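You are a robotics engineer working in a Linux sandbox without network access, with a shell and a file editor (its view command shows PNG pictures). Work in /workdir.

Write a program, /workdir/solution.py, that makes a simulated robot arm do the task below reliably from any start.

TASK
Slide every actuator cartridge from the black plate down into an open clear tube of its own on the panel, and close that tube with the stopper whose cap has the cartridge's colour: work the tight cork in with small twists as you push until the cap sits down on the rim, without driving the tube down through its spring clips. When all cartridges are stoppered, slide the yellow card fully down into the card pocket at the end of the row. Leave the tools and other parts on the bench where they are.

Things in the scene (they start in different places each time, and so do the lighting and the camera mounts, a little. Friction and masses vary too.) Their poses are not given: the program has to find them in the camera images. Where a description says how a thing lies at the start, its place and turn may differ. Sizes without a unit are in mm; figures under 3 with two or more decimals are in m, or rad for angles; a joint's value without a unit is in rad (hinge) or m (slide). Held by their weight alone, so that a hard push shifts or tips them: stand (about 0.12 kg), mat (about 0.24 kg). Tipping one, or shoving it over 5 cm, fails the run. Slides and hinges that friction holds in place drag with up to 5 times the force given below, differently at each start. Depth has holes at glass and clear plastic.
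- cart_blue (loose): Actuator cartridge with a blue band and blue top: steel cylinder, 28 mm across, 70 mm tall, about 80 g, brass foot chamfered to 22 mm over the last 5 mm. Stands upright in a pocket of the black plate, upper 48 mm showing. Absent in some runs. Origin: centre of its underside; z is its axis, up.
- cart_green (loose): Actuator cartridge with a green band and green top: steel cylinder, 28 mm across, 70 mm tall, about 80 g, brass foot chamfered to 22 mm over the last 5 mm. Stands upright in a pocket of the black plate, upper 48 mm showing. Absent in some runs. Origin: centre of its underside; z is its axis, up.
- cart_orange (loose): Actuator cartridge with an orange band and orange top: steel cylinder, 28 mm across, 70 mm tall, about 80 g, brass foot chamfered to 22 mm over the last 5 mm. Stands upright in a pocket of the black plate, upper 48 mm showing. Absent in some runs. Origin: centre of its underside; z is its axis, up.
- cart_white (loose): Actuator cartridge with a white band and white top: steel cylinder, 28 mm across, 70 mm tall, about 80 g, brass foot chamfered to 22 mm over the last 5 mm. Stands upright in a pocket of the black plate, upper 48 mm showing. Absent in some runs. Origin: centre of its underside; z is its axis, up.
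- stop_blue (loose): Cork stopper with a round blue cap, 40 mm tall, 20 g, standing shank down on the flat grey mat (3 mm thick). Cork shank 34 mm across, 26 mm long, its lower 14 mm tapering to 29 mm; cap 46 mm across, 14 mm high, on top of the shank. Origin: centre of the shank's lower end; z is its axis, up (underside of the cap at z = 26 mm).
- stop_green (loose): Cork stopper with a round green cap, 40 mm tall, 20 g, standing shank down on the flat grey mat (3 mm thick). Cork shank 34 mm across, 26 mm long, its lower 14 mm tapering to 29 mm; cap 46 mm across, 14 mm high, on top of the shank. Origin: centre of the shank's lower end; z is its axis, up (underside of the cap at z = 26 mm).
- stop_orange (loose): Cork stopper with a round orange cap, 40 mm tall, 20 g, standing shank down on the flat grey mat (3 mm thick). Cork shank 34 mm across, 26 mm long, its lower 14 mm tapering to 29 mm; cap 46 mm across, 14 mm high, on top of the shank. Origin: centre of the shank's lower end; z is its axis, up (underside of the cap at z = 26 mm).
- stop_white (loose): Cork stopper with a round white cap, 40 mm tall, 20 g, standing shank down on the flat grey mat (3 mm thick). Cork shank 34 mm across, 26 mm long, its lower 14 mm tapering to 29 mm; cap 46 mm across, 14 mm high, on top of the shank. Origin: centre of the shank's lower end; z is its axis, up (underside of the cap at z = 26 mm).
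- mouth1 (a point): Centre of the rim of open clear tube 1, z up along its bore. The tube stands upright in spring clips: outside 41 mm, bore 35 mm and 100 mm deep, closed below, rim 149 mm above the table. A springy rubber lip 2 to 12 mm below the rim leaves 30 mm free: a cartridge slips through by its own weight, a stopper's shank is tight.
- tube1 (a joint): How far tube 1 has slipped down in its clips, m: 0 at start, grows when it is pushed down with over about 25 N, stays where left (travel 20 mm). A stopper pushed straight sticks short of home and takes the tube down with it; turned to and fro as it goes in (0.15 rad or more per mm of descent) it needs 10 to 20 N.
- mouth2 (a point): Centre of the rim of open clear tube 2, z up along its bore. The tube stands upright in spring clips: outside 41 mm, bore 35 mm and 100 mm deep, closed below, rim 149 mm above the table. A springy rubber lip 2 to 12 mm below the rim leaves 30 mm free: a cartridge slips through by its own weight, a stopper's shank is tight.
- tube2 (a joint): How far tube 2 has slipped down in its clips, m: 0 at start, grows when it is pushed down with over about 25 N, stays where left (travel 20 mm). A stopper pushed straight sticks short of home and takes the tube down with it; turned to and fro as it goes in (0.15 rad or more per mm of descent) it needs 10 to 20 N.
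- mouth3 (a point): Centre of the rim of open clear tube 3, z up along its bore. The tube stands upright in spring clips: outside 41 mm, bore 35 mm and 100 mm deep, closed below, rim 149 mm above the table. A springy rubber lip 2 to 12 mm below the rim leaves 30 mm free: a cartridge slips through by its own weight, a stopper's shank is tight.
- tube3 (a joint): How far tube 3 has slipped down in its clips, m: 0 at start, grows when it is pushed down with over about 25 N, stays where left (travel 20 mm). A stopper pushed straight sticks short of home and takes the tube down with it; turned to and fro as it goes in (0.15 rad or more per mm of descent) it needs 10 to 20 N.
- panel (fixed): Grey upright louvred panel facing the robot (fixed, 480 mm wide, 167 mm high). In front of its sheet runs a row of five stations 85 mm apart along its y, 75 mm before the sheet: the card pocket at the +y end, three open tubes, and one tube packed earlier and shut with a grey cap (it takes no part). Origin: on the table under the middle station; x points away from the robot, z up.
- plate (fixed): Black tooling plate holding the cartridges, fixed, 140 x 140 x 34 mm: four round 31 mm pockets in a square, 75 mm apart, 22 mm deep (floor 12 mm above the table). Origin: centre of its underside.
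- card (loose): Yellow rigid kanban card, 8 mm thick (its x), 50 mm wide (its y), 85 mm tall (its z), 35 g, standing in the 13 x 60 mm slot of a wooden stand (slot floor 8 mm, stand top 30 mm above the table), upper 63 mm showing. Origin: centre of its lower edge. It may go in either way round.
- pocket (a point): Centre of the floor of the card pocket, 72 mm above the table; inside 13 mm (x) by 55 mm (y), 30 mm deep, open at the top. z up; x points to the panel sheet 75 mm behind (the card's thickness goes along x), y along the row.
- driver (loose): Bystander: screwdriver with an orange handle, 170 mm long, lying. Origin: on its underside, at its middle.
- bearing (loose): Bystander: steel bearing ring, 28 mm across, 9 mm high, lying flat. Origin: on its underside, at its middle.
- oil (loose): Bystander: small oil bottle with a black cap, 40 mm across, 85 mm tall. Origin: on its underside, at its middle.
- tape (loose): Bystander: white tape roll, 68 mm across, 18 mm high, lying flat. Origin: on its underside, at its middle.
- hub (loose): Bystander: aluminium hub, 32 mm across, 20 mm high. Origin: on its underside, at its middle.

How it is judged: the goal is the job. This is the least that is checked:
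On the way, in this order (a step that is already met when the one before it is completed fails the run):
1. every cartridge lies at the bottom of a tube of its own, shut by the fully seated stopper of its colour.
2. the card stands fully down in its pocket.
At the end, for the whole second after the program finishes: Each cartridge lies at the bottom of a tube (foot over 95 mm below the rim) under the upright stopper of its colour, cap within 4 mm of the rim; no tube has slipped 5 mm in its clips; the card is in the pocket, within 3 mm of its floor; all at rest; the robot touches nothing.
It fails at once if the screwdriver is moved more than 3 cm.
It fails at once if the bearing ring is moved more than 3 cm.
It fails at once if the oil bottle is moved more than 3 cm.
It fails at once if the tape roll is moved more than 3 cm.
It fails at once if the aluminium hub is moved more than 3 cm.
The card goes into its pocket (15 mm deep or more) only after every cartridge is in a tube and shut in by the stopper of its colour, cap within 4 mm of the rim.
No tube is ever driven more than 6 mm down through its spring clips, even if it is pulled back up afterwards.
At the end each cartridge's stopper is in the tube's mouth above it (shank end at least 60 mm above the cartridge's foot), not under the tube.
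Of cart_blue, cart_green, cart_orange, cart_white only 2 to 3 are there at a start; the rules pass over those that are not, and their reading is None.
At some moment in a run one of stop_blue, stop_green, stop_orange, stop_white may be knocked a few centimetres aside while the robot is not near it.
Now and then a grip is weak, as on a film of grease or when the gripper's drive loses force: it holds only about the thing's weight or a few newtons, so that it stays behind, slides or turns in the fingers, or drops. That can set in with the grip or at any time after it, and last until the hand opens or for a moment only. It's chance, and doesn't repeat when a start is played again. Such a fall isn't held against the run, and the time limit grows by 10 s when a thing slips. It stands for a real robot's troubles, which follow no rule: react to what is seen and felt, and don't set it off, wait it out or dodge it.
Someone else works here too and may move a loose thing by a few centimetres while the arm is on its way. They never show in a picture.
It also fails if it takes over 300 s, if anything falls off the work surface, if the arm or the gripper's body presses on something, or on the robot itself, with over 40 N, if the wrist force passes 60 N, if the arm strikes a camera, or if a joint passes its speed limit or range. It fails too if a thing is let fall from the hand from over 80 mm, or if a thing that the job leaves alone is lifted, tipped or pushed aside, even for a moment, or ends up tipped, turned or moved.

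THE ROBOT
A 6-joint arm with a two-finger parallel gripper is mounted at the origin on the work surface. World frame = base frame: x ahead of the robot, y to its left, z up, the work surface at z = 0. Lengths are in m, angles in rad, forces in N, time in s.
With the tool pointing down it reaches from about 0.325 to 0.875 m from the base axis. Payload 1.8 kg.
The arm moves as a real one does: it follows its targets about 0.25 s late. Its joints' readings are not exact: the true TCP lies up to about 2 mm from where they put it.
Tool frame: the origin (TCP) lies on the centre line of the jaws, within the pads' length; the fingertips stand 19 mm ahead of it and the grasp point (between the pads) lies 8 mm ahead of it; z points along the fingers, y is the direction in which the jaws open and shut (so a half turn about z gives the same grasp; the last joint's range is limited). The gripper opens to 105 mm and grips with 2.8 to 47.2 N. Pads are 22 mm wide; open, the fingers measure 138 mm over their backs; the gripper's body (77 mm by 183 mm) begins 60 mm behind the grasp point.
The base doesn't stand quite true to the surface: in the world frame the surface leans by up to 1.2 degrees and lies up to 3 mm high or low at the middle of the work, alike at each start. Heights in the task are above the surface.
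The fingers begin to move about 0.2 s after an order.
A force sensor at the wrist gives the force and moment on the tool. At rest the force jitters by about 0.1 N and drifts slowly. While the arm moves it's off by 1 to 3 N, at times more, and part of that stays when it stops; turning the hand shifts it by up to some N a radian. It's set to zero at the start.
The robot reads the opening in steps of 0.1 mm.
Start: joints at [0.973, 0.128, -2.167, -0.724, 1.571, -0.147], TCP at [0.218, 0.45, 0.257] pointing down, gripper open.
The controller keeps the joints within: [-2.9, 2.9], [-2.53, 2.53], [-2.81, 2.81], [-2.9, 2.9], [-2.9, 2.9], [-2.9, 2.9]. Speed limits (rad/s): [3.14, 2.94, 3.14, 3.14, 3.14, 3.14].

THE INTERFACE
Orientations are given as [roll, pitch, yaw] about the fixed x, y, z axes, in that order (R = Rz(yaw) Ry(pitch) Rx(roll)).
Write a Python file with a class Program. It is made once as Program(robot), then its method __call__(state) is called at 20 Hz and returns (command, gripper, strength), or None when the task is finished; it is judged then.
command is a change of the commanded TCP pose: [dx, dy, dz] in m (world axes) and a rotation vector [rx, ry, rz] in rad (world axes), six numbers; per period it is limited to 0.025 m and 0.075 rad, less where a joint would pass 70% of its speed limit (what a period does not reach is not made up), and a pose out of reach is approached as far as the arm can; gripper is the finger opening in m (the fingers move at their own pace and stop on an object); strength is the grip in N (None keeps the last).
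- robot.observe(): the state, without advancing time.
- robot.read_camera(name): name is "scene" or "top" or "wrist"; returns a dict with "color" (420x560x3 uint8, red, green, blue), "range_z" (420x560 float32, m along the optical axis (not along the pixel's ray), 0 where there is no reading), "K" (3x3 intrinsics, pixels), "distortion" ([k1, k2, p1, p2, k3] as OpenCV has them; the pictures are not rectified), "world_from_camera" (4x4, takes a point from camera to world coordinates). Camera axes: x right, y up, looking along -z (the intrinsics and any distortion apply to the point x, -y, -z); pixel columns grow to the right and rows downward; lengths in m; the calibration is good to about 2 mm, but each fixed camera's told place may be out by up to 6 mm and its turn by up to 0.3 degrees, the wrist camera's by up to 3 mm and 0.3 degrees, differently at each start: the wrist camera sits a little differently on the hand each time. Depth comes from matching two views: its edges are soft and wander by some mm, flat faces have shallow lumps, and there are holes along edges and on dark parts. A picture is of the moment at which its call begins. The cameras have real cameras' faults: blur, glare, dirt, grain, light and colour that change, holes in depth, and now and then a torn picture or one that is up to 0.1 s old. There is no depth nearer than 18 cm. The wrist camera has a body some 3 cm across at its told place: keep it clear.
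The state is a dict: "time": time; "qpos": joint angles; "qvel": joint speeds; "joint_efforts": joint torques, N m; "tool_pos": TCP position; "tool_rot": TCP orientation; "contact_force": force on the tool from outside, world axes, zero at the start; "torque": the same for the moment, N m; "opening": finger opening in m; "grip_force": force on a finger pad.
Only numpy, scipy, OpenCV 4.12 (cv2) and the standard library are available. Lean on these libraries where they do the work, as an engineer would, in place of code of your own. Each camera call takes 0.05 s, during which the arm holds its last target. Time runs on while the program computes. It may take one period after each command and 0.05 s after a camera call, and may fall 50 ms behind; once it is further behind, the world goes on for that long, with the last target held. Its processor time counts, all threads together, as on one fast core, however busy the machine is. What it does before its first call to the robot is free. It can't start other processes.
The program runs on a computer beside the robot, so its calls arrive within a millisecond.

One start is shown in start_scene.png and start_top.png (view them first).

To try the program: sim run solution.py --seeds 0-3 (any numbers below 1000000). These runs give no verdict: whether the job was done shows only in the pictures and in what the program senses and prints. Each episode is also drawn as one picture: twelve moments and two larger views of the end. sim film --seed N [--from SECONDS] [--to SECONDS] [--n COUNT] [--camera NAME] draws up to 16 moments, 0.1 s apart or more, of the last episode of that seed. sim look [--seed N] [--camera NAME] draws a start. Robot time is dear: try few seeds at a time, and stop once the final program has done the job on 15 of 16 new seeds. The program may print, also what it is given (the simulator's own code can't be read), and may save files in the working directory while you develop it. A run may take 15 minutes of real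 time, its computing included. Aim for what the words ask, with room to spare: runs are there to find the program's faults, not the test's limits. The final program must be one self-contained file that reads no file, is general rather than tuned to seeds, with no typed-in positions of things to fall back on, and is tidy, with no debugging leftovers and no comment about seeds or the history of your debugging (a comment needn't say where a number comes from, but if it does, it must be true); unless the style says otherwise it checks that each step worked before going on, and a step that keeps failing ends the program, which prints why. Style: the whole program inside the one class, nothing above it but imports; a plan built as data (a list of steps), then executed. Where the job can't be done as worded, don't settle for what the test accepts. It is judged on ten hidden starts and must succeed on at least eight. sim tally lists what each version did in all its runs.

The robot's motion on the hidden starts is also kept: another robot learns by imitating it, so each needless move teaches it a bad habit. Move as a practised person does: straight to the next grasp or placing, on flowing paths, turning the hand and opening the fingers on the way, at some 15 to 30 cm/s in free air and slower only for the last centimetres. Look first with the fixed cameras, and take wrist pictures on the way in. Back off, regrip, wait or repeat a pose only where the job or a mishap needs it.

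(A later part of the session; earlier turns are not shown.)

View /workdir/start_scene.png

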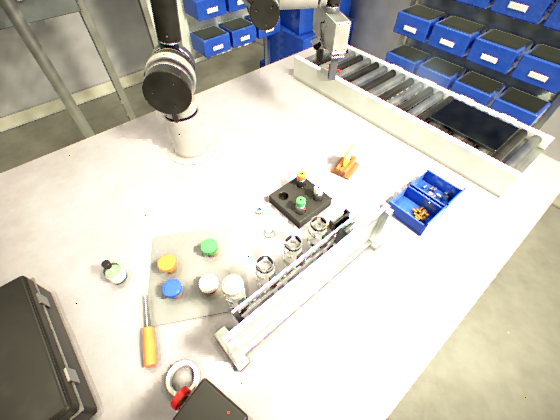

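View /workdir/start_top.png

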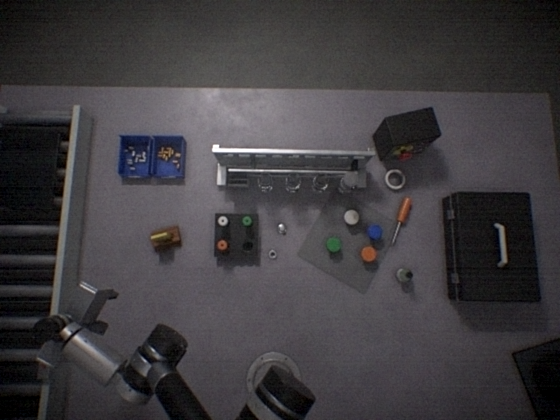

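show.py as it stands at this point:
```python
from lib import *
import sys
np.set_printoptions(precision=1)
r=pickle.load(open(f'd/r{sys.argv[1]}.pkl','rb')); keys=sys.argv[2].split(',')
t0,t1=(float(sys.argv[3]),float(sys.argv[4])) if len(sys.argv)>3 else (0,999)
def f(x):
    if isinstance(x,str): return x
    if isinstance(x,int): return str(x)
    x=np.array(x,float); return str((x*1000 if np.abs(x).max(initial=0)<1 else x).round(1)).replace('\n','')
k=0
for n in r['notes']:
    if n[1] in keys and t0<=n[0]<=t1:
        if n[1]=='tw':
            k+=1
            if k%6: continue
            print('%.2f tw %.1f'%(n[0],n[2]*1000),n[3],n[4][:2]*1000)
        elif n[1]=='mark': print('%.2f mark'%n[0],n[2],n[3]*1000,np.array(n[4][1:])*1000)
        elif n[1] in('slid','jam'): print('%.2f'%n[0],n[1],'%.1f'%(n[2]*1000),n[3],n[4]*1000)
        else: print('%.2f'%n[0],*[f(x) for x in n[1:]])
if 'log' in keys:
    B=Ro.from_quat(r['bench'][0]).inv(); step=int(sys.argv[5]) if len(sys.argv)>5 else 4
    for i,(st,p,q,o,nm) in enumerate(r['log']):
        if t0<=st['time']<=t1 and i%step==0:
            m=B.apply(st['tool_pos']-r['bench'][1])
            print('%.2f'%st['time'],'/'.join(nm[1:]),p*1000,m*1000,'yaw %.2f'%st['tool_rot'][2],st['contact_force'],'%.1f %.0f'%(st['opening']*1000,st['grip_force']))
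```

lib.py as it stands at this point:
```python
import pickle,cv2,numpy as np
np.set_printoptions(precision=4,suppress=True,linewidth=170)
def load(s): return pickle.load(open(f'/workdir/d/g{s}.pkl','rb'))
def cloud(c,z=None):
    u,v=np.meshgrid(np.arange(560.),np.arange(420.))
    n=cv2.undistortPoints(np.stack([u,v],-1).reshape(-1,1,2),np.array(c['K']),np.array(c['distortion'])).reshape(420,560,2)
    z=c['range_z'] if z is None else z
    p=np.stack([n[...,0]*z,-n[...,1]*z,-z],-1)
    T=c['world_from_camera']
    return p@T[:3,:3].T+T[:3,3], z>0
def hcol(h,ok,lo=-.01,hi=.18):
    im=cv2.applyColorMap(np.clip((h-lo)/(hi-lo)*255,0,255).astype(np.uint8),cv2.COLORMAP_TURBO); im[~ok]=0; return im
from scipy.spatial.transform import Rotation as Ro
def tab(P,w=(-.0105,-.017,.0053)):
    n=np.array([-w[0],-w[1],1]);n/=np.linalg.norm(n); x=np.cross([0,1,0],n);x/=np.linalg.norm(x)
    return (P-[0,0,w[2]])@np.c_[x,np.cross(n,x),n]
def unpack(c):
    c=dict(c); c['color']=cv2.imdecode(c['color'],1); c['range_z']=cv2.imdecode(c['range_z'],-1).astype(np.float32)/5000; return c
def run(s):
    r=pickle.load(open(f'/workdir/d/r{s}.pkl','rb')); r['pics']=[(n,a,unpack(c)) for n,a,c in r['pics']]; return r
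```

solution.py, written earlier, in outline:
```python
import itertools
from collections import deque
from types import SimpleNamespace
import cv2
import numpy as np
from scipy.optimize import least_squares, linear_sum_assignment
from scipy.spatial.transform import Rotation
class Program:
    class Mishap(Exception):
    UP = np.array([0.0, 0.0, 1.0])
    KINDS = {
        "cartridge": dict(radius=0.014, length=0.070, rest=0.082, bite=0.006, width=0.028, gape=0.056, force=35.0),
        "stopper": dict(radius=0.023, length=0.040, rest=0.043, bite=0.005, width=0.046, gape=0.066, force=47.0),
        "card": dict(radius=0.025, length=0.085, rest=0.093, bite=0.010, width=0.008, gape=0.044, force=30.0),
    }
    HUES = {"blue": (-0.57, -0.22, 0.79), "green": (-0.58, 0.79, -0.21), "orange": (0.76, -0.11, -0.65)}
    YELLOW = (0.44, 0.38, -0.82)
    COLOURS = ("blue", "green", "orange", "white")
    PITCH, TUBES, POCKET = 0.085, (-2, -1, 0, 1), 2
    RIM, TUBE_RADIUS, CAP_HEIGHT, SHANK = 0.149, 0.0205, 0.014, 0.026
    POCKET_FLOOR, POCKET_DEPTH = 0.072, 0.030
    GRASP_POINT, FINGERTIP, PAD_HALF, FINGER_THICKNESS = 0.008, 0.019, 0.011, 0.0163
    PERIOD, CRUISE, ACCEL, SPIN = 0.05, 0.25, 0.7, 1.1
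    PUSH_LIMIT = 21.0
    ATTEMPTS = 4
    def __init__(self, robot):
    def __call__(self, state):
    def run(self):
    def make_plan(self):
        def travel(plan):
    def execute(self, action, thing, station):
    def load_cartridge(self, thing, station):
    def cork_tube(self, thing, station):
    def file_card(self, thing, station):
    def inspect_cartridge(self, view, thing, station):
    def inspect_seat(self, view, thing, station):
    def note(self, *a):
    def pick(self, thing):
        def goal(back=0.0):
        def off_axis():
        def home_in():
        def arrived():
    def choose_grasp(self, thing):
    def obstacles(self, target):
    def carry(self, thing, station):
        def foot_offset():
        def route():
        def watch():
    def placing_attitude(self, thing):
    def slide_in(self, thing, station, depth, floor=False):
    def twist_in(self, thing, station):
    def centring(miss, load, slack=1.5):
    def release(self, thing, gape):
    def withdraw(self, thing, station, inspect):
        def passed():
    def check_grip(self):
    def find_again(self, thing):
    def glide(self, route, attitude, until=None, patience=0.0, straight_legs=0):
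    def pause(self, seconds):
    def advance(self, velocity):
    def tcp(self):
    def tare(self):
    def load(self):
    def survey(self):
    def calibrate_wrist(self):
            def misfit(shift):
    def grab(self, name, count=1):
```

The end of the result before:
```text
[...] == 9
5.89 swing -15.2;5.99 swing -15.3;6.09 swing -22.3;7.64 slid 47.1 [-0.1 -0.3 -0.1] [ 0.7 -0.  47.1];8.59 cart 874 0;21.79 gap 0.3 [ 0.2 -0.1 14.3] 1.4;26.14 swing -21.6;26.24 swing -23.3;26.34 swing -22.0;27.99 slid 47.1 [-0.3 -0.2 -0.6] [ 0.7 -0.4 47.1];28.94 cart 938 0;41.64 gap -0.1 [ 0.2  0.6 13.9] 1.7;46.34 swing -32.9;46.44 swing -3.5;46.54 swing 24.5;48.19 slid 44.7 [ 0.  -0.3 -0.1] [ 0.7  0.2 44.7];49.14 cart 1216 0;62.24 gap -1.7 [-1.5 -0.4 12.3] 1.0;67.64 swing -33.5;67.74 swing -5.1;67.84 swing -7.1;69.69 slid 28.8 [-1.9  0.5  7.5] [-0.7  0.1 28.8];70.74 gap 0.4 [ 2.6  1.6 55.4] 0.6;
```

```bash
cd /workdir; python3 show.py 7 mark,fix,held 0 60; python3 show.py 7 tw,held,fix 54 77 ; python3 show.py 4 mark 0 14; python3 show.py 3 tw,gap,mark 31 49;  python3 show.py 9 tw,gap,mark 49 70; python3 - <<'E'
from lib import *
ims=[]
for s,t in [(7,7.2),(4,5.7),(3,43.9)]:
    r=run(s); st,c=[(st,c) for n,st,c in r['pics'] if n=='wrist' and st['time']>t][0]
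    P,ok=cloud(c); P=tab(P); ims.append(np.vstack([c['color'][...,::-1],hcol(P[...,2],ok,.11,.17)]))
cv2.imwrite('v.png',np.hstack(ims))
E
```

View /workdir/v.png

```text
4.27 fix orange cartridge [[ 481.  -322.1   81.8] [ 480.9 -322.1   81.8] [ 480.9 -322.1   81.8] [ 480.7 -322.6   81.8]]
5.62 held [-0.6  0.   3.6] [-0.6  0.2  3.6] [ 3.1  0.  -0.1]
50.82 mark -1 [ 2.2  7.4 -1.6] [681.1 -82.8 147.4]
55.32 fix orange stopper [[441.  -11.1  43.2] [440.9 -11.   43.1] [441.  -11.2  43. ] [441.  -10.8  43. ] [440.8 -10.9  42.9]]
56.67 held [-0.9  0.   4.7] [-0.9  0.4  4.7] [ 3.1  0.  -0.1]
55.32 fix orange stopper [[441.  -11.1  43.2] [440.9 -11.   43.1] [441.  -11.2  43. ] [441.  -10.8  43. ] [440.8 -10.9  42.9]]
56.67 held [-0.9  0.   4.7] [-0.9  0.4  4.7] [ 3.1  0.  -0.1]
59.32 tw -6.2 [-1.1 -0.6  0.2] [0.6 0.7]
59.62 tw -2.2 [-2.3  0.   2.1] [ 2.4 -0.9]
59.92 tw -1.1 [-8.1  0.3 16. ] [ 3.2 -2.2]
60.22 tw -0.5 [-10.    4.7  19.6] [ 2.9 -2.2]
60.52 tw -0.0 [-10.8   4.6  24.1] [ 2.7 -1.3]
60.82 tw 0.7 [-10.8   1.1  27. ] [ 2.1 -1.3]
61.12 tw 1.8 [-10.3  -0.8  27. ] [ 0.9 -1.8]
61.42 tw 1.7 [-6.5  0.2 21. ] [-0.3 -0.9]
61.72 tw 4.7 [ 1.1 -4.5  1.5] [-3.   0.1]
62.02 tw 5.4 [ 3.7 -3.1  3.6] [-3.6  0.4]
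62.32 tw 5.6 [ 5.6 -3.4  2. ] [-4.  -0.6]
62.62 tw 5.5 [ 4.9 -2.7  0.8] [-3.9 -0.9]
62.92 tw 6.6 [3.4 1.5 4.8] [-3.3 -0.6]
63.22 tw 7.6 [3.  2.5 7.7] [-2.8 -0.7]
63.52 tw 8.9 [0.9 0.7 8.9] [-2.6 -1.1]
63.82 tw 9.5 [-1.   2.9 11.5] [-2.  -1.3]
64.12 tw 10.8 [-1.8  2.   9.8] [-1.6 -1. ]
64.42 tw 11.3 [-3.1  4.2 10.5] [-1.1 -1.1]
64.72 tw 12.7 [-2.1  2.8 11.9] [-1.5 -1.3]
65.02 tw 13.4 [-4.2  4.5 16. ] [-1.4 -1.2]
65.32 tw 13.8 [-3.8  4.3 18.7] [-1.1 -1. ]
65.62 tw 14.0 [-3.6  0.6 19.5] [-1.1 -1.1]
65.92 tw 15.5 [ 3.7 -0.7  3.7] [-2.2 -0.9]
66.22 tw 17.3 [ 3.2 -3.8  6.5] [-3.3 -0.8]
66.52 tw 18.8 [ 3.  -1.5  8.4] [-3.  -0.4]
66.82 tw 20.0 [ 0.8  0.6 11.5] [-2.6 -0.4]
67.12 tw 21.9 [ 2.9 -1.9  7.6] [-2.7 -0.7]
67.42 tw 22.7 [-0.6 -0.5 13.2] [-2.1 -0.8]
67.72 tw 22.9 [-4.4  3.4 20.2] [-1.3 -0.6]
68.02 tw 22.9 [-7.5  2.2 20.2] [-1.1 -0.9]
68.32 tw 23.0 [-4.9  2.6 26.4] [-1.3 -1.1]
68.62 tw 23.5 [-2.5 -2.1 25.7] [-1.6 -1. ]
68.92 tw 23.7 [-1.7 -2.  23.8] [-1.8 -0.7]
69.22 tw 23.7 [-0.5  0.4 21.8] [-1.8 -0.7]
69.52 tw 23.6 [ 2.6 -1.4 18.3] [-2.1 -0.9]
69.82 tw 23.5 [ 0.  -0.8 18.5] [-2.  -0.9]
70.12 tw 23.6 [ 2.1 -0.2 15.7] [-2.1 -0.5]
70.42 tw 23.6 [-0.2 -0.1 17. ] [-2.1 -0.5]
70.72 tw 23.6 [-1.8 -1.9 23.3] [-2.2 -0.8]
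71.02 tw 23.6 [ 2.1  1.  21.4] [-2.1 -0.8]
71.32 tw 23.6 [ 0.3 -0.8 21. ] [-2.2 -0.5]
71.62 tw 23.6 [ 0.9 -2.6 22.6] [-2.1 -0.6]
71.92 tw 23.7 [-1.8  0.7 22.4] [-2.2 -0.8]
72.22 tw 23.6 [ 1.9 -1.3 21.3] [-2.1 -0.8]
72.52 tw 23.7 [ 1.1 -0.8 19. ] [-2.1 -0.5]
72.82 tw 23.6 [ 0.3 -1.9 20.7] [-2.1 -0.6]
73.12 tw 23.6 [-0.1  2.1 21.4] [-2.1 -0.7]
73.42 tw 23.6 [ 1.2 -0.8 22. ] [-2.1 -0.9]
73.72 tw 23.6 [ 1.9  1.2 18.4] [-2.1 -0.4]
74.02 tw 23.6 [ 1.5 -0.9 19.8] [-2.1 -0.5]
74.32 tw 23.6 [ 1.2 -0.1 21.7] [-2.1 -0.8]
74.62 tw 23.7 [ 0.6 -1.2 20.4] [-2.1 -0.8]
74.92 tw 23.7 [ 1.8 -0.7 20.5] [-2.1 -0.5]
12.80 mark -1 [ 4.9  2.9 -0.5] [612.8 -63.  148.5]
12.80 mark 1 [2.5 2.4 0.6] [622.3 106.  149.6]
31.00 mark -1 [-1.4 -0.5  0.7] [666.6 -63.3 150.3]
37.10 tw -5.7 [ 0.8 -0.4  0.4] [0.6 0.5]
37.40 tw -2.0 [ 0.9 -0.1  0.6] [ 2.7 -1. ]
37.70 tw 3.2 [ 0.9 -0.2  0.3] [ 1.6 -0.9]
38.00 tw 4.8 [ 1.6 -1.3  6.1] [ 2.  -0.8]
38.30 tw 7.4 [ 3.9 -0.1  2.5] [1.7 0.1]
38.60 tw 8.9 [5.1 2.8 3.9] [1.7 0. ]
38.90 tw 10.6 [3.5 2.7 4.8] [ 1.9 -0.4]
39.20 tw 11.7 [3.2 2.9 8.2] [ 2.4 -0.4]
39.50 tw 13.2 [1.9 3.  8.5] [2.9 0. ]
39.80 tw 13.9 [-1.4  3.7 11.4] [ 3.3 -0.2]
40.10 tw 15.3 [-0.   4.5 10.5] [ 3.3 -0.7]
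40.40 tw 16.0 [-0.2  6.2 13.6] [ 3.6 -0.5]
40.70 tw 17.5 [-1.4  3.1 13.9] [3.6 0. ]
41.00 tw 18.1 [ 0.3  4.4 16.8] [ 3.7 -0.3]
41.30 tw 18.4 [-3.6  5.3 21.7] [ 3.7 -0.8]
41.60 tw 18.6 [ 0.2  0.8 19.2] [ 3.6 -0.7]
41.90 tw 21.7 [7.3 0.4 6.7] [2.1 0.2]
42.20 tw 22.6 [5.9 3.9 9.1] [ 2.4 -0. ]
42.50 tw 24.7 [3.2 2.  9.6] [ 2.3 -0.2]
42.80 tw 25.7 [ 4.3  0.4 11.6] [ 2.9 -0.2]
44.10 gap -2.0 [ 3.1  0.5 12. ] -0.2
48.80 mark -1 [ 0.1  1.1 -0.7] [666.5 -61.8 149.1]
48.80 mark 0 [-0.2  1.8 -1.4] [666.6  24.  148.4]
48.90 mark -1 [-0.1  1.  -0.5] [666.4 -61.7 149. ]
48.90 mark 0 [ 0.1  1.6 -1.2] [666.8  23.8 148.3]
49.00 mark -1 [ 0.   0.9 -0.4] [666.5 -61.7 148.9]
49.00 mark 0 [ 0.3  1.6 -1.1] [667.   24.  148.2]
49.14 mark -1 [-0.5 -0.  -0.5] [608.1 -78.9 148.9]
49.14 mark 1 [-0.5 -0.3 -0.2] [600.2  90.7 149.2]
54.29 tw -8.0 [-0.6  0.2 -0.4] [ 1.4 -0.2]
54.59 tw -3.4 [-0.2  0.6 -0.1] [2.4 0.2]
54.89 tw 2.8 [-0.4 -2.5  4.6] [0.2 2.8]
55.19 tw 3.0 [-0.3 -5.2 14.5] [0.9 3.8]
55.49 tw 3.9 [-4.6  4.2 15.2] [2.2 0.2]
55.79 tw 4.5 [-3.8  3.3 16.4] [1.6 1.6]
56.09 tw 4.4 [ -8.  -11.8  24.3] [2.7 2.3]
56.39 tw 7.3 [-2.1 -8.7 21.6] [1.4 1.3]
56.69 tw 7.0 [2.4 3.3 3.8] [-0.1 -0.4]
56.99 tw 9.6 [3.9 2.  3.3] [-2.1  0.1]
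57.29 tw 9.8 [-0.1 -8.9  2.3] [-0.4  2. ]
57.59 tw 13.2 [ 5.  -7.2  7.8] [-1.3  1. ]
57.89 tw 13.4 [-1.7  8.5  8.1] [-0.3 -0.7]
58.19 tw 14.7 [0.5 4.4 9.3] [-1.  0.]
58.49 tw 15.1 [-4.8 -8.9  6.3] [0.6 1.5]
58.79 tw 17.8 [-1.6 -4.8 17.1] [0.1 1.1]
59.09 tw 17.7 [-0.7  8.3  9.8] [-0.2 -0.9]
59.39 tw 18.6 [-0.6  5.2 12.9] [-0.9 -0.1]
59.69 tw 19.2 [-6.4 -7.2 12.1] [0.6 1.5]
59.99 tw 21.6 [-4.1 -4.3 26. ] [0.2 1. ]
60.29 tw 20.9 [0.3 7.4 9. ] [-0.9 -1. ]
60.59 tw 21.0 [ 0.5  5.2 15.2] [-1.5 -0.2]
60.89 tw 21.2 [-6.6 -7.2 17.3] [0.3 1.4]
62.24 gap -1.7 [-1.5 -0.4 12.3] 1.0
```

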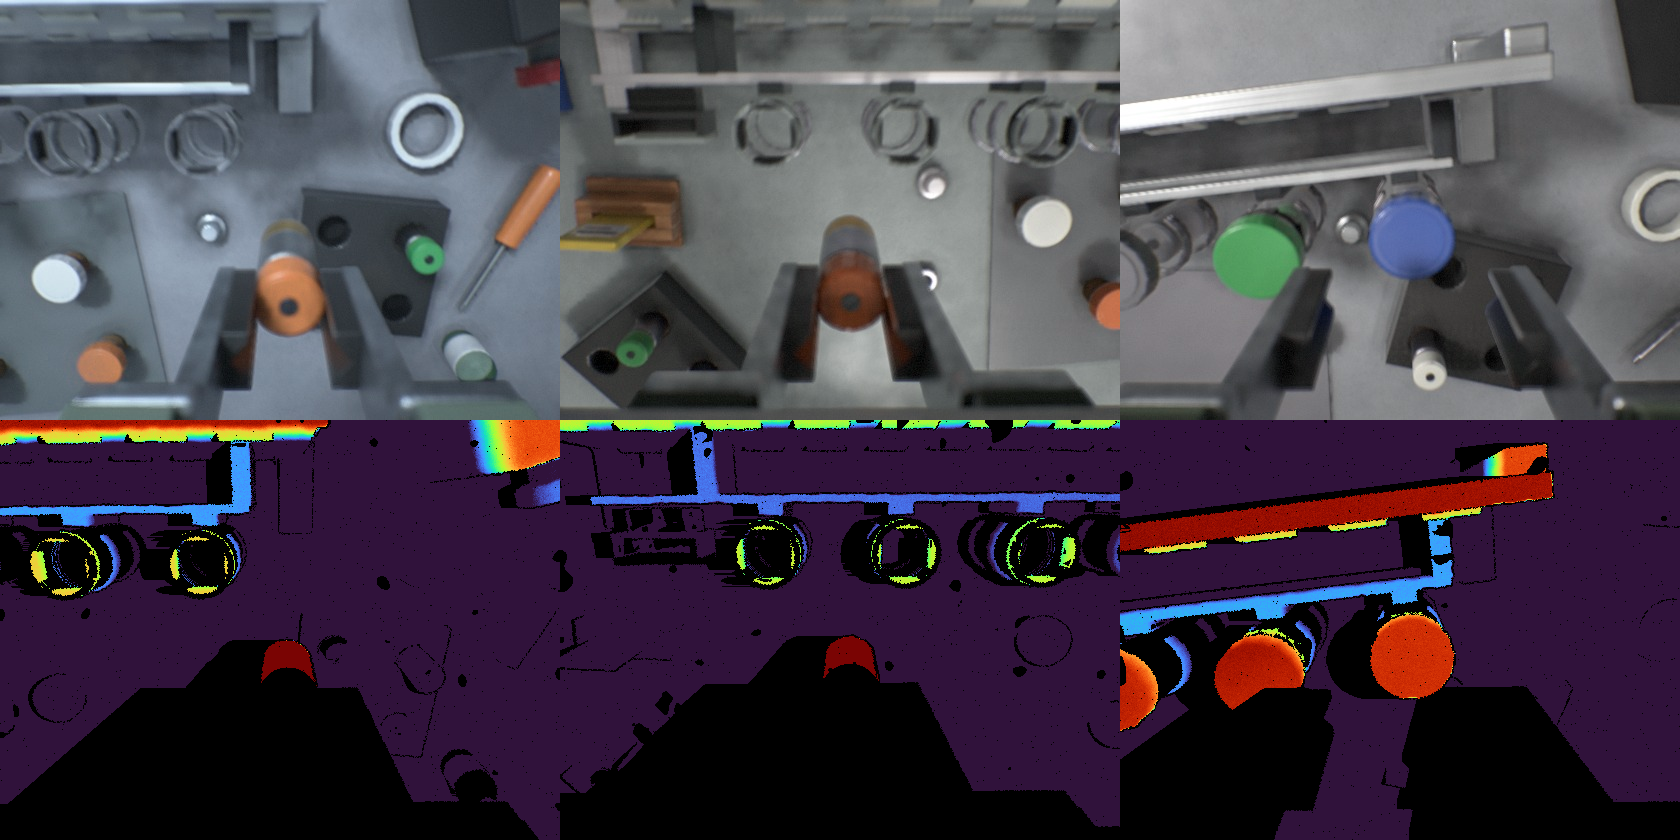

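```bash
cd /workdir; cat > rim.py <<'E'
from lib import *
import solution, os
class Fake:
    def __init__(s,r): s.r=r; s.q={n:[c for m,_,c in r['pics'] if m==n] for n in('top','scene','wrist')}
    def observe(s): return s.r['pics'][0][1]
    def read_camera(s,n): return s.q[n].pop(0)
class P(solution.Program):
    def note(s,*a): pass
def replay(s):
    r=run(s); p=P(Fake(r)); p.survey(); return r,p
if __name__=='__main__':
  data=[]
  for s in range(2,10):
    r,p=replay(s); caps={}; views=[]
    for n,st,c in r['pics'][1:]:
        if n!='wrist': continue
        v=p.view('wrist',c)
        if v is None: continue
        Q=v.points[v.points[:,2]>.13]
        if len(Q)<300: continue
        views.append((st['time'],Q)); v.points=Q
        for k in p.TUBES:
            g=p.station(k)+[0,0,.014]; t=Q[(np.linalg.norm(Q[:,:2]-g[:2],axis=1)<.02)&(abs(Q[:,2]-g[2])<.005),2]
            if len(t)>1500:
                g[2]=np.median(t); c0=p.circle(v,g,.023,.014)
                if c0 is not None: caps.setdefault(k,[]).append((*c0,g[2],st['time']))
    print(s,{k:(len(v),(np.std(v,0)[:3]*1000).round(1).tolist()) for k,v in caps.items()})
    for k,v in caps.items():
        v=np.array(v); t=np.median(v,0)[:3]-[0,0,.014]
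        for tm,Q in views:
            q=Q-t; q=q[(np.linalg.norm(q[:,:2],axis=1)<.04)]
            if (abs(q[:,2]+.002)<.005).sum()>60 and (abs(q[:,2]-.014)<.003).sum()<300: data.append((s,k,tm,q,p.row_heading))
  pickle.dump(data,open('d/rim.pkl','wb')); print(len(data))
  tiles=[]
  for s,k,tm,q,h in data[::max(1,len(data)//40)][:40]:
    im=np.zeros((220,220,3),np.uint8); q=q[abs(q[:,2]+.003)<.009]
    for rr in (15,17.5,20.5): cv2.circle(im,(110,110),int(rr*4),(70,70,70),1)
    col=hcol(q[:,2:3],np.ones((len(q),1),bool),-.012,.006)[:,0]; ij=np.clip((110-q[:,:2]*4000).astype(int),0,218)
    for a in(0,1):
      for b in (0,1): im[ij[:,0]+a,ij[:,1]+b]=col
    cv2.putText(im,f'{s} {k} {tm:.1f}',(2,12),0,.4,(255,255,255)); tiles.append(im)
  while len(tiles)<40: tiles.append(tiles[0]*0)
  cv2.imwrite('v.png',np.vstack([np.hstack(tiles[i*8:i*8+8]) for i in range(5)]))
E
python3 rim.py; python3 - <<'E'
import pickle,numpy as np
np.set_printoptions(precision=1,suppress=True)
r=pickle.load(open('d/r9.pkl','rb'))
for n in r['notes']:
    if n[1]=='tw' and 60.5<n[0]<62: print('%.2f %.1f'%(n[0],n[2]*1000),n[3])
E
```

View /workdir/v.png

```text
2 {-2: (6, [0.2, 0.1, 0.1]), 1: (12, [0.2, 0.9, 0.3]), -1: (6, [0.1, 0.1, 0.1]), 0: (1, [0.0, 0.0, 0.0])}
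3 {0: (12, [0.3, 0.8, 0.6]), -1: (12, [0.3, 0.7, 0.7]), -2: (1, [0.0, 0.0, 0.0]), 1: (3, [0.6, 0.5, 0.2])}
4 {0: (11, [0.2, 0.3, 0.5]), -2: (7, [0.2, 0.2, 0.3]), -1: (2, [0.1, 0.4, 0.1]), 1: (4, [1.0, 0.7, 0.1])}
5 {-1: (11, [0.3, 0.6, 0.3]), -2: (1, [0.0, 0.0, 0.0]), 0: (8, [0.1, 0.3, 0.1]), 1: (1, [0.0, 0.0, 0.0])}
6 {-1: (6, [0.2, 0.4, 0.2]), 1: (7, [1.0, 0.9, 0.6]), 0: (1, [0.0, 0.0, 0.0])}
7 {-2: (4, [0.1, 0.1, 0.2]), 1: (5, [0.3, 0.1, 0.1]), 0: (1, [0.0, 0.0, 0.0])}
8 {0: (16, [0.5, 0.9, 0.4]), -1: (6, [0.2, 0.2, 0.0]), 1: (4, [0.2, 0.2, 0.1]), -2: (1, [0.0, 0.0, 0.0])}
9 {1: (14, [0.4, 0.4, 0.3]), -1: (14, [0.4, 0.4, 0.3]), -2: (2, [0.2, 0.2, 0.1]), 0: (1, [0.0, 0.0, 0.0])}
318
60.54 21.0 [ 2.2  4.6 15. ]
60.59 21.0 [ 0.5  5.2 15.2]
60.64 21.1 [ 2.1  3.5 13.2]
60.69 21.1 [ 0.3 -3.8 13.9]
60.74 21.1 [-1.1 -7.5 14.6]
60.79 21.1 [-3.2 -9.  16.7]
60.84 21.2 [-2.7 -7.8 15.6]
60.89 21.2 [-6.6 -7.2 17.3]
60.94 21.2 [-6.2 -7.7 20. ]
60.99 21.6 [-5.8 -7.3 27.6]
61.04 22.9 [-1.5 -7.8 27. ]
61.09 26.1 [14.4 -8.4 -4. ]
61.14 27.7 [14.5 -8.2 -8.7]
```

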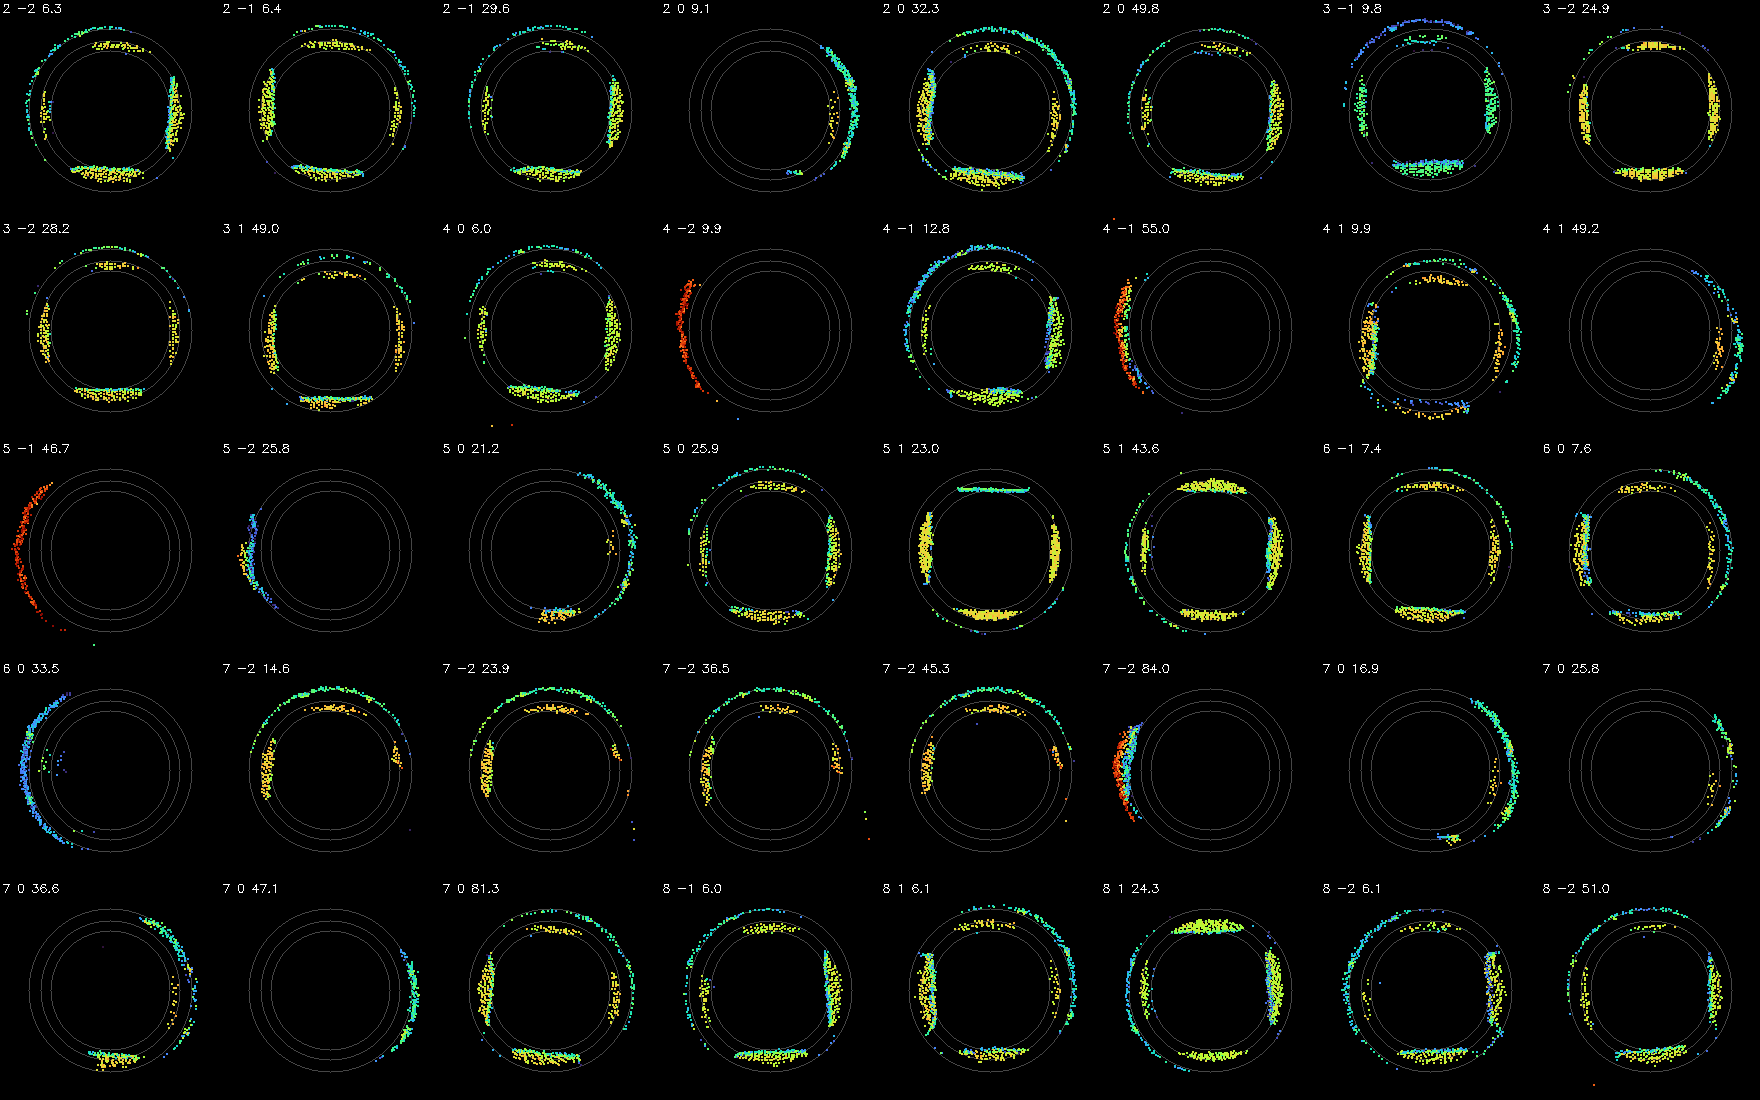

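```bash
cd /workdir; cat > rim2.py <<'E'
from lib import *
np.set_printoptions(precision=2)
def lip(points,near,search=.012):
    cell=.0005; span=search+.026
    p=points-near; p=p[(abs(p[:,:2]).max(1)<span)&(abs(p[:,2]+.003)<.008)]
    if len(p)<120: return None
    top=np.percentile(p[:,2],75); p=p[abs(p[:,2]-top+.001)<.004]
    n=int(2*span/cell)+1; g=np.zeros((n,n),np.float32); g[tuple(((p[:,:2]+span)/cell).astype(int).T)]=1
    g=np.sqrt(cv2.GaussianBlur(g,(0,0),1.2).clip(0))
    r=np.hypot(*np.mgrid[-50:51,-50:51])*cell
    k=np.exp(-((r-.0167)/.0014)**2)+.7*np.exp(-((r-.0208)/.0009)**2)-.5*((r<.0145)|(r>.0225)&(r<.025))
    sc=cv2.matchTemplate(g,k.astype(np.float32),cv2.TM_CCORR)
    c=(np.array(np.unravel_index(sc.argmax(),sc.shape))+50.5)*cell-span
    d=p[:,:2]-c; rr=np.hypot(*d.T); on=abs(rr-.0167)<.002
    ang=np.arctan2(d[on,1],d[on,0]); cnt=np.bincount(((ang+np.pi*1.25)//(np.pi/2)).astype(int)%4,minlength=4)
    return near+np.r_[c,np.percentile(p[on,2],70) if on.any() else 0],cnt,np.mean((rr>.014)&(rr<.0225))
rng=np.random.default_rng(0); R=[]
for s,k,tm,q,h in pickle.load(open('d/rim.pkl','rb')):
    o=lip(q,rng.uniform(-1,1,3)*[.008,.008,.002])
    if o: R.append((*(o[0]*1000),np.sort(o[1])[0],np.sort(o[1])[1],o[2],s,tm))
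R=np.array(R)
for name,m in [('4',R[:,3]>=10),('3',(R[:,3]<10)&(R[:,4]>=15)),('rest',R[:,4]<15)]:
    print(name,m.sum(),np.median(R[m,:3],0),R[m,:3].std(0),np.percentile(np.hypot(*R[m,:2].T),[50,90,100]),R[m,5].min())
print(R[(R[:,4]>=15)&(np.hypot(*R[:,:2].T)>1.6)])
E
python3 rim2.py
```

```text
4 187 [-0.08  0.23 -1.29] [1.1  0.62 0.82] [0.59 2.3  4.2 ] 0.988929889298893
3 45 [-0.37 -0.52 -1.46] [0.92 2.3  1.86] [0.78 4.75 6.01] 0.9395973154362416
rest 84 [-0.65 -0.47 -0.33] [1.38 4.72 3.6 ] [5.12 6.9  7.71] 0.8993288590604027
[[  0.54  -4.47  -5.03   0.    25.     0.99   2.     9.07]
 [  0.44  -4.68  -5.25   0.    59.     0.99   2.    24.62]
 [  1.81   1.21  -3.33  56.    67.     1.     3.     7.  ]
 [  1.76   1.13  -3.44  42.    60.     1.     3.     7.1 ]
 [  1.75   1.39  -3.47  34.    54.     1.     3.     7.2 ]
 [  1.96   1.36  -4.5   29.    84.     1.     3.     9.8 ]
 [ -0.92  -5.94  -4.04   0.    39.     0.97   3.     9.8 ]
 [ -0.48  -5.8   -4.35   0.    38.     0.97   3.    23.95]
 [ -2.03  -1.32  -0.26  51.    52.     1.     3.    48.75]
 [ -1.92  -1.19  -0.52  36.    47.     1.     3.    48.85]
 [ -2.    -1.14  -0.56  29.    56.     1.     3.    48.95]
 [ -1.88  -1.33  -1.56  37.    84.     1.     3.    51.55]
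 [ -2.11  -1.65  -1.7   79.   153.     1.     3.    52.55]
 [ -2.1   -1.81  -1.83   8.    64.     1.     3.    52.65]
 [ -2.25  -1.49  -1.81  54.    73.     1.     3.    56.  ]
 [ -3.13  -0.63  -0.76  54.    63.     1.     4.     5.8 ]
 [ -3.02  -0.55  -0.4   51.    59.     1.     4.     5.9 ]
 [ -3.12  -0.75  -0.51  43.    44.     1.     4.     6.  ]
 [ -3.07  -0.63  -0.23  41.    41.     1.     4.     7.85]
 [ -3.97  -1.37  -0.24  37.    44.     1.     4.     9.9 ]
 [ -3.31  -1.31  -0.16  38.    54.     1.     4.    12.75]
 [ -3.4   -0.92  -0.58  42.    44.     1.     4.    27.6 ]
 [ -2.87  -0.65  -0.33  25.    42.     1.     4.    33.2 ]
 [ -3.24  -0.74  -0.28  29.    44.     1.     4.    33.3 ]
 [ -3.14  -0.51  -0.37  18.    34.     1.     4.    33.4 ]
 [ -2.7   -0.94  -1.03  42.    64.     1.     4.    54.75]
 [ -3.    -0.87  -1.07  42.    50.     1.     4.    54.85]
 [ -3.11  -1.    -1.16  33.    51.     1.     4.    54.95]
 [ -3.45  -1.44  -1.52  47.    90.     1.     4.    57.6 ]
 [  0.43  -1.75  -2.36   0.    29.     1.     5.    10.09]
 [  0.57  -4.42  -1.99   0.    43.     0.96   5.    21.24]
 [ -0.37  -4.74  -4.56   0.    45.     0.98   7.    16.87]
 [  0.35  -4.38  -3.51   0.    66.     0.94   7.    22.17]
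 [ -0.85  -4.53  -3.25   0.    52.     0.95   7.    22.27]
 [ -1.12  -4.62  -3.65   0.    50.     0.95   7.    22.37]
 [ -0.03  -4.35  -3.78   0.    77.     0.96   7.    36.52]
 [ -0.3   -4.59  -1.96   0.    55.     0.97   7.    36.72]
 [  0.11  -4.35  -4.58   0.    75.     0.99   7.    50.67]
 [ -0.76  -4.69  -4.29   0.    45.     0.95   7.    53.32]
 [ -0.25   4.86  -5.43   0.    42.     0.99   9.    22.74]
 [  1.67   0.73   0.23  45.    46.     1.     9.     5.94]
 [  1.7    0.9    0.6   91.   105.     1.     9.    22.74]
 [  1.35   1.07   0.6  128.   129.     1.     9.    22.84]
 [  1.31   1.06   0.59 141.   144.     1.     9.    22.94]
 [  1.63   0.98   0.44   1.   159.     1.     9.    23.04]
 [  1.57   0.53   0.46  38.    38.     1.     9.    26.09]
 [  2.33  -4.07  -3.68   0.    50.     0.99   9.    28.89]
 [  2.84  -3.8   -3.89   0.    42.     0.98   9.    41.59]
 [  1.24   1.12  -0.22  44.    64.     1.     9.    43.19]
 [  1.29   1.25  -0.23  20.    50.     1.     9.    46.29]
 [  1.35   0.95  -0.33  25.    32.     1.     9.    46.39]
 [ -2.78  -1.35  -5.66   0.   126.     1.     9.    50.44]]
```

```bash
cd /workdir; cat > rim3.py <<'E'
from rim import *
exec(open('rim2.py').read().split('rng=')[0])
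for s in [3,4,7,9,2]:
    r,p=replay(s); M={}; C={}
    for n,st,c in r['pics'][1:]:
        if n!='wrist': continue
        v=p.view('wrist',c)
        if v is None: continue
        Q=v.points[v.points[:,2]>.13]
        if len(Q)<300: continue
        v.points=Q
        for k in p.TUBES:
            g=p.station(k)+[0,0,.014]; t=Q[(np.linalg.norm(Q[:,:2]-g[:2],axis=1)<.02)&(abs(Q[:,2]-g[2])<.005)]
            if len(t)>1500:
                g[2]=np.median(t[:,2]); c0=p.circle(v,g,.023,.014)
                if c0 is not None:
                    t=t[np.linalg.norm(t[:,:2]-c0,axis=1)<.019]; w=np.linalg.lstsq(np.c_[t[:,:2]-c0,np.ones(len(t))],t[:,2],rcond=None)[0]
                    C.setdefault(k,[]).append([*p.to_row(np.r_[c0,w[2]-.014])-[0,k*.085,0],*np.degrees(w[:2])/1000,st['tool_rot'][2]/1000])
            else:
                o=lip(Q,p.station(k))
                if o and o[1].min()>=10: M.setdefault(k,[]).append(p.to_row(o[0])-[0,k*.085,0])
    print(s,p.corked)
    for k in p.TUBES:
        print('  ',k,'rim',(len(M[k]),np.median(M[k],0)*1000,np.std(M[k],0)*1000) if k in M else '', 'cap',(len(C[k]),np.median(C[k],0)*1000) if k in C else '')
E
python3 rim3.py | sed 's/array//g'
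```

```text
3 {0}
   -2 rim (13, ([-0.2 ,  3.25, -1.99]), ([0.13, 0.24, 0.46])) cap (1, ([-0.41,  2.73, -1.14,  0.15,  0.56, -0.1 ]))
   -1 rim (4, ([-0.2 ,  3.25, -1.75]), ([0.  , 0.  , 0.47])) cap (12, ([-2.21,  1.97,  1.52,  5.22,  1.49,  0.01]))
   0 rim  cap (12, ([-0.08,  3.72, -0.35, -0.27,  0.81,  0.01]))
   1 rim (6, ([-0.7 ,  3.26, -2.21]), ([0.24, 0.  , 0.63])) cap (3, ([ 1.6 ,  4.72, -1.09, -0.75,  1.27, -1.54]))
4 {-2}
   -2 rim  cap (7, ([ 3.84,  2.51,  1.4 ,  0.35,  0.39, -0.06]))
   -1 rim (11, ([ 3.09,  2.5 , -0.49]), ([0.24, 0.24, 0.19])) cap (2, ([ 3.36,  2.1 ,  1.75, -0.11,  0.79,  0.08]))
   0 rim (4, ([ 2.8 ,  2.95, -0.4 ]), ([0.25, 0.02, 0.08])) cap (11, ([ 2.54,  2.27,  1.65,  0.56,  0.99, -0.06]))
   1 rim (14, ([2.02, 3.4 , 0.36]), ([0.23, 0.3 , 0.41])) cap (4, ([ 5.15,  4.38,  0.9 , -0.2 ,  1.52, -1.64]))
7 {1}
   -2 rim (4, ([-0.22,  6.75, -2.03]), ([0.22, 0.01, 0.24])) cap (4, ([ 0.41,  7.06, -1.8 , -1.07,  0.49, -0.08]))
   -1 rim (39, ([-0.22,  6.75, -1.73]), ([0.31, 0.18, 0.24])) cap 
   0 rim (5, ([ 0.25,  7.25, -1.73]), ([0.33, 0.23, 0.41])) cap (1, ([ 1.16,  7.19, -0.78,  0.11, -0.08, -0.23]))
   1 rim  cap (5, ([ 0.89,  6.59,  0.27, -0.33,  0.94, -0.08]))
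9 {1}
   -2 rim (8, ([-5.37, -2.53, -0.94]), ([0.24, 0.22, 0.28])) cap (2, ([-5.44, -2.5 ,  0.58,  0.22, -0.8 ,  0.08]))
   -1 rim (4, ([-6.36, -2.5 , -1.05]), ([0.22, 0.21, 0.28])) cap (14, ([-6.1 , -2.88,  0.79,  0.71,  0.18,  0.06]))
   0 rim (21, ([-6.86, -2.47, -1.02]), ([0.29, 0.23, 0.38])) cap (1, ([-8.28, -3.3 , -1.43,  2.9 ,  0.95,  0.34]))
   1 rim  cap (14, ([-7.43, -2.84,  0.67, -0.41, -0.09,  0.05]))
2 {1}
   -2 rim (4, ([-6.12, -2.15, -1.31]), ([0.22, 0.01, 0.31])) cap (6, ([-6.26, -2.49, -0.  , -0.22, -0.35, -0.06]))
   -1 rim (9, ([-6.12, -2.15, -1.4 ]), ([0.24, 0.15, 0.24])) cap (6, ([-6.79, -2.  ,  0.31,  1.34, -0.37, -0.05]))
   0 rim (12, ([-6.62, -2.18, -1.43]), ([0.22, 0.18, 0.25])) cap (1, ([-6.06, -1.9 , -0.22,  0.29, -0.43, -0.03]))
   1 rim  cap (12, ([-6.03, -2.09,  0.35, -0.64,  0.14, -0.06]))
```

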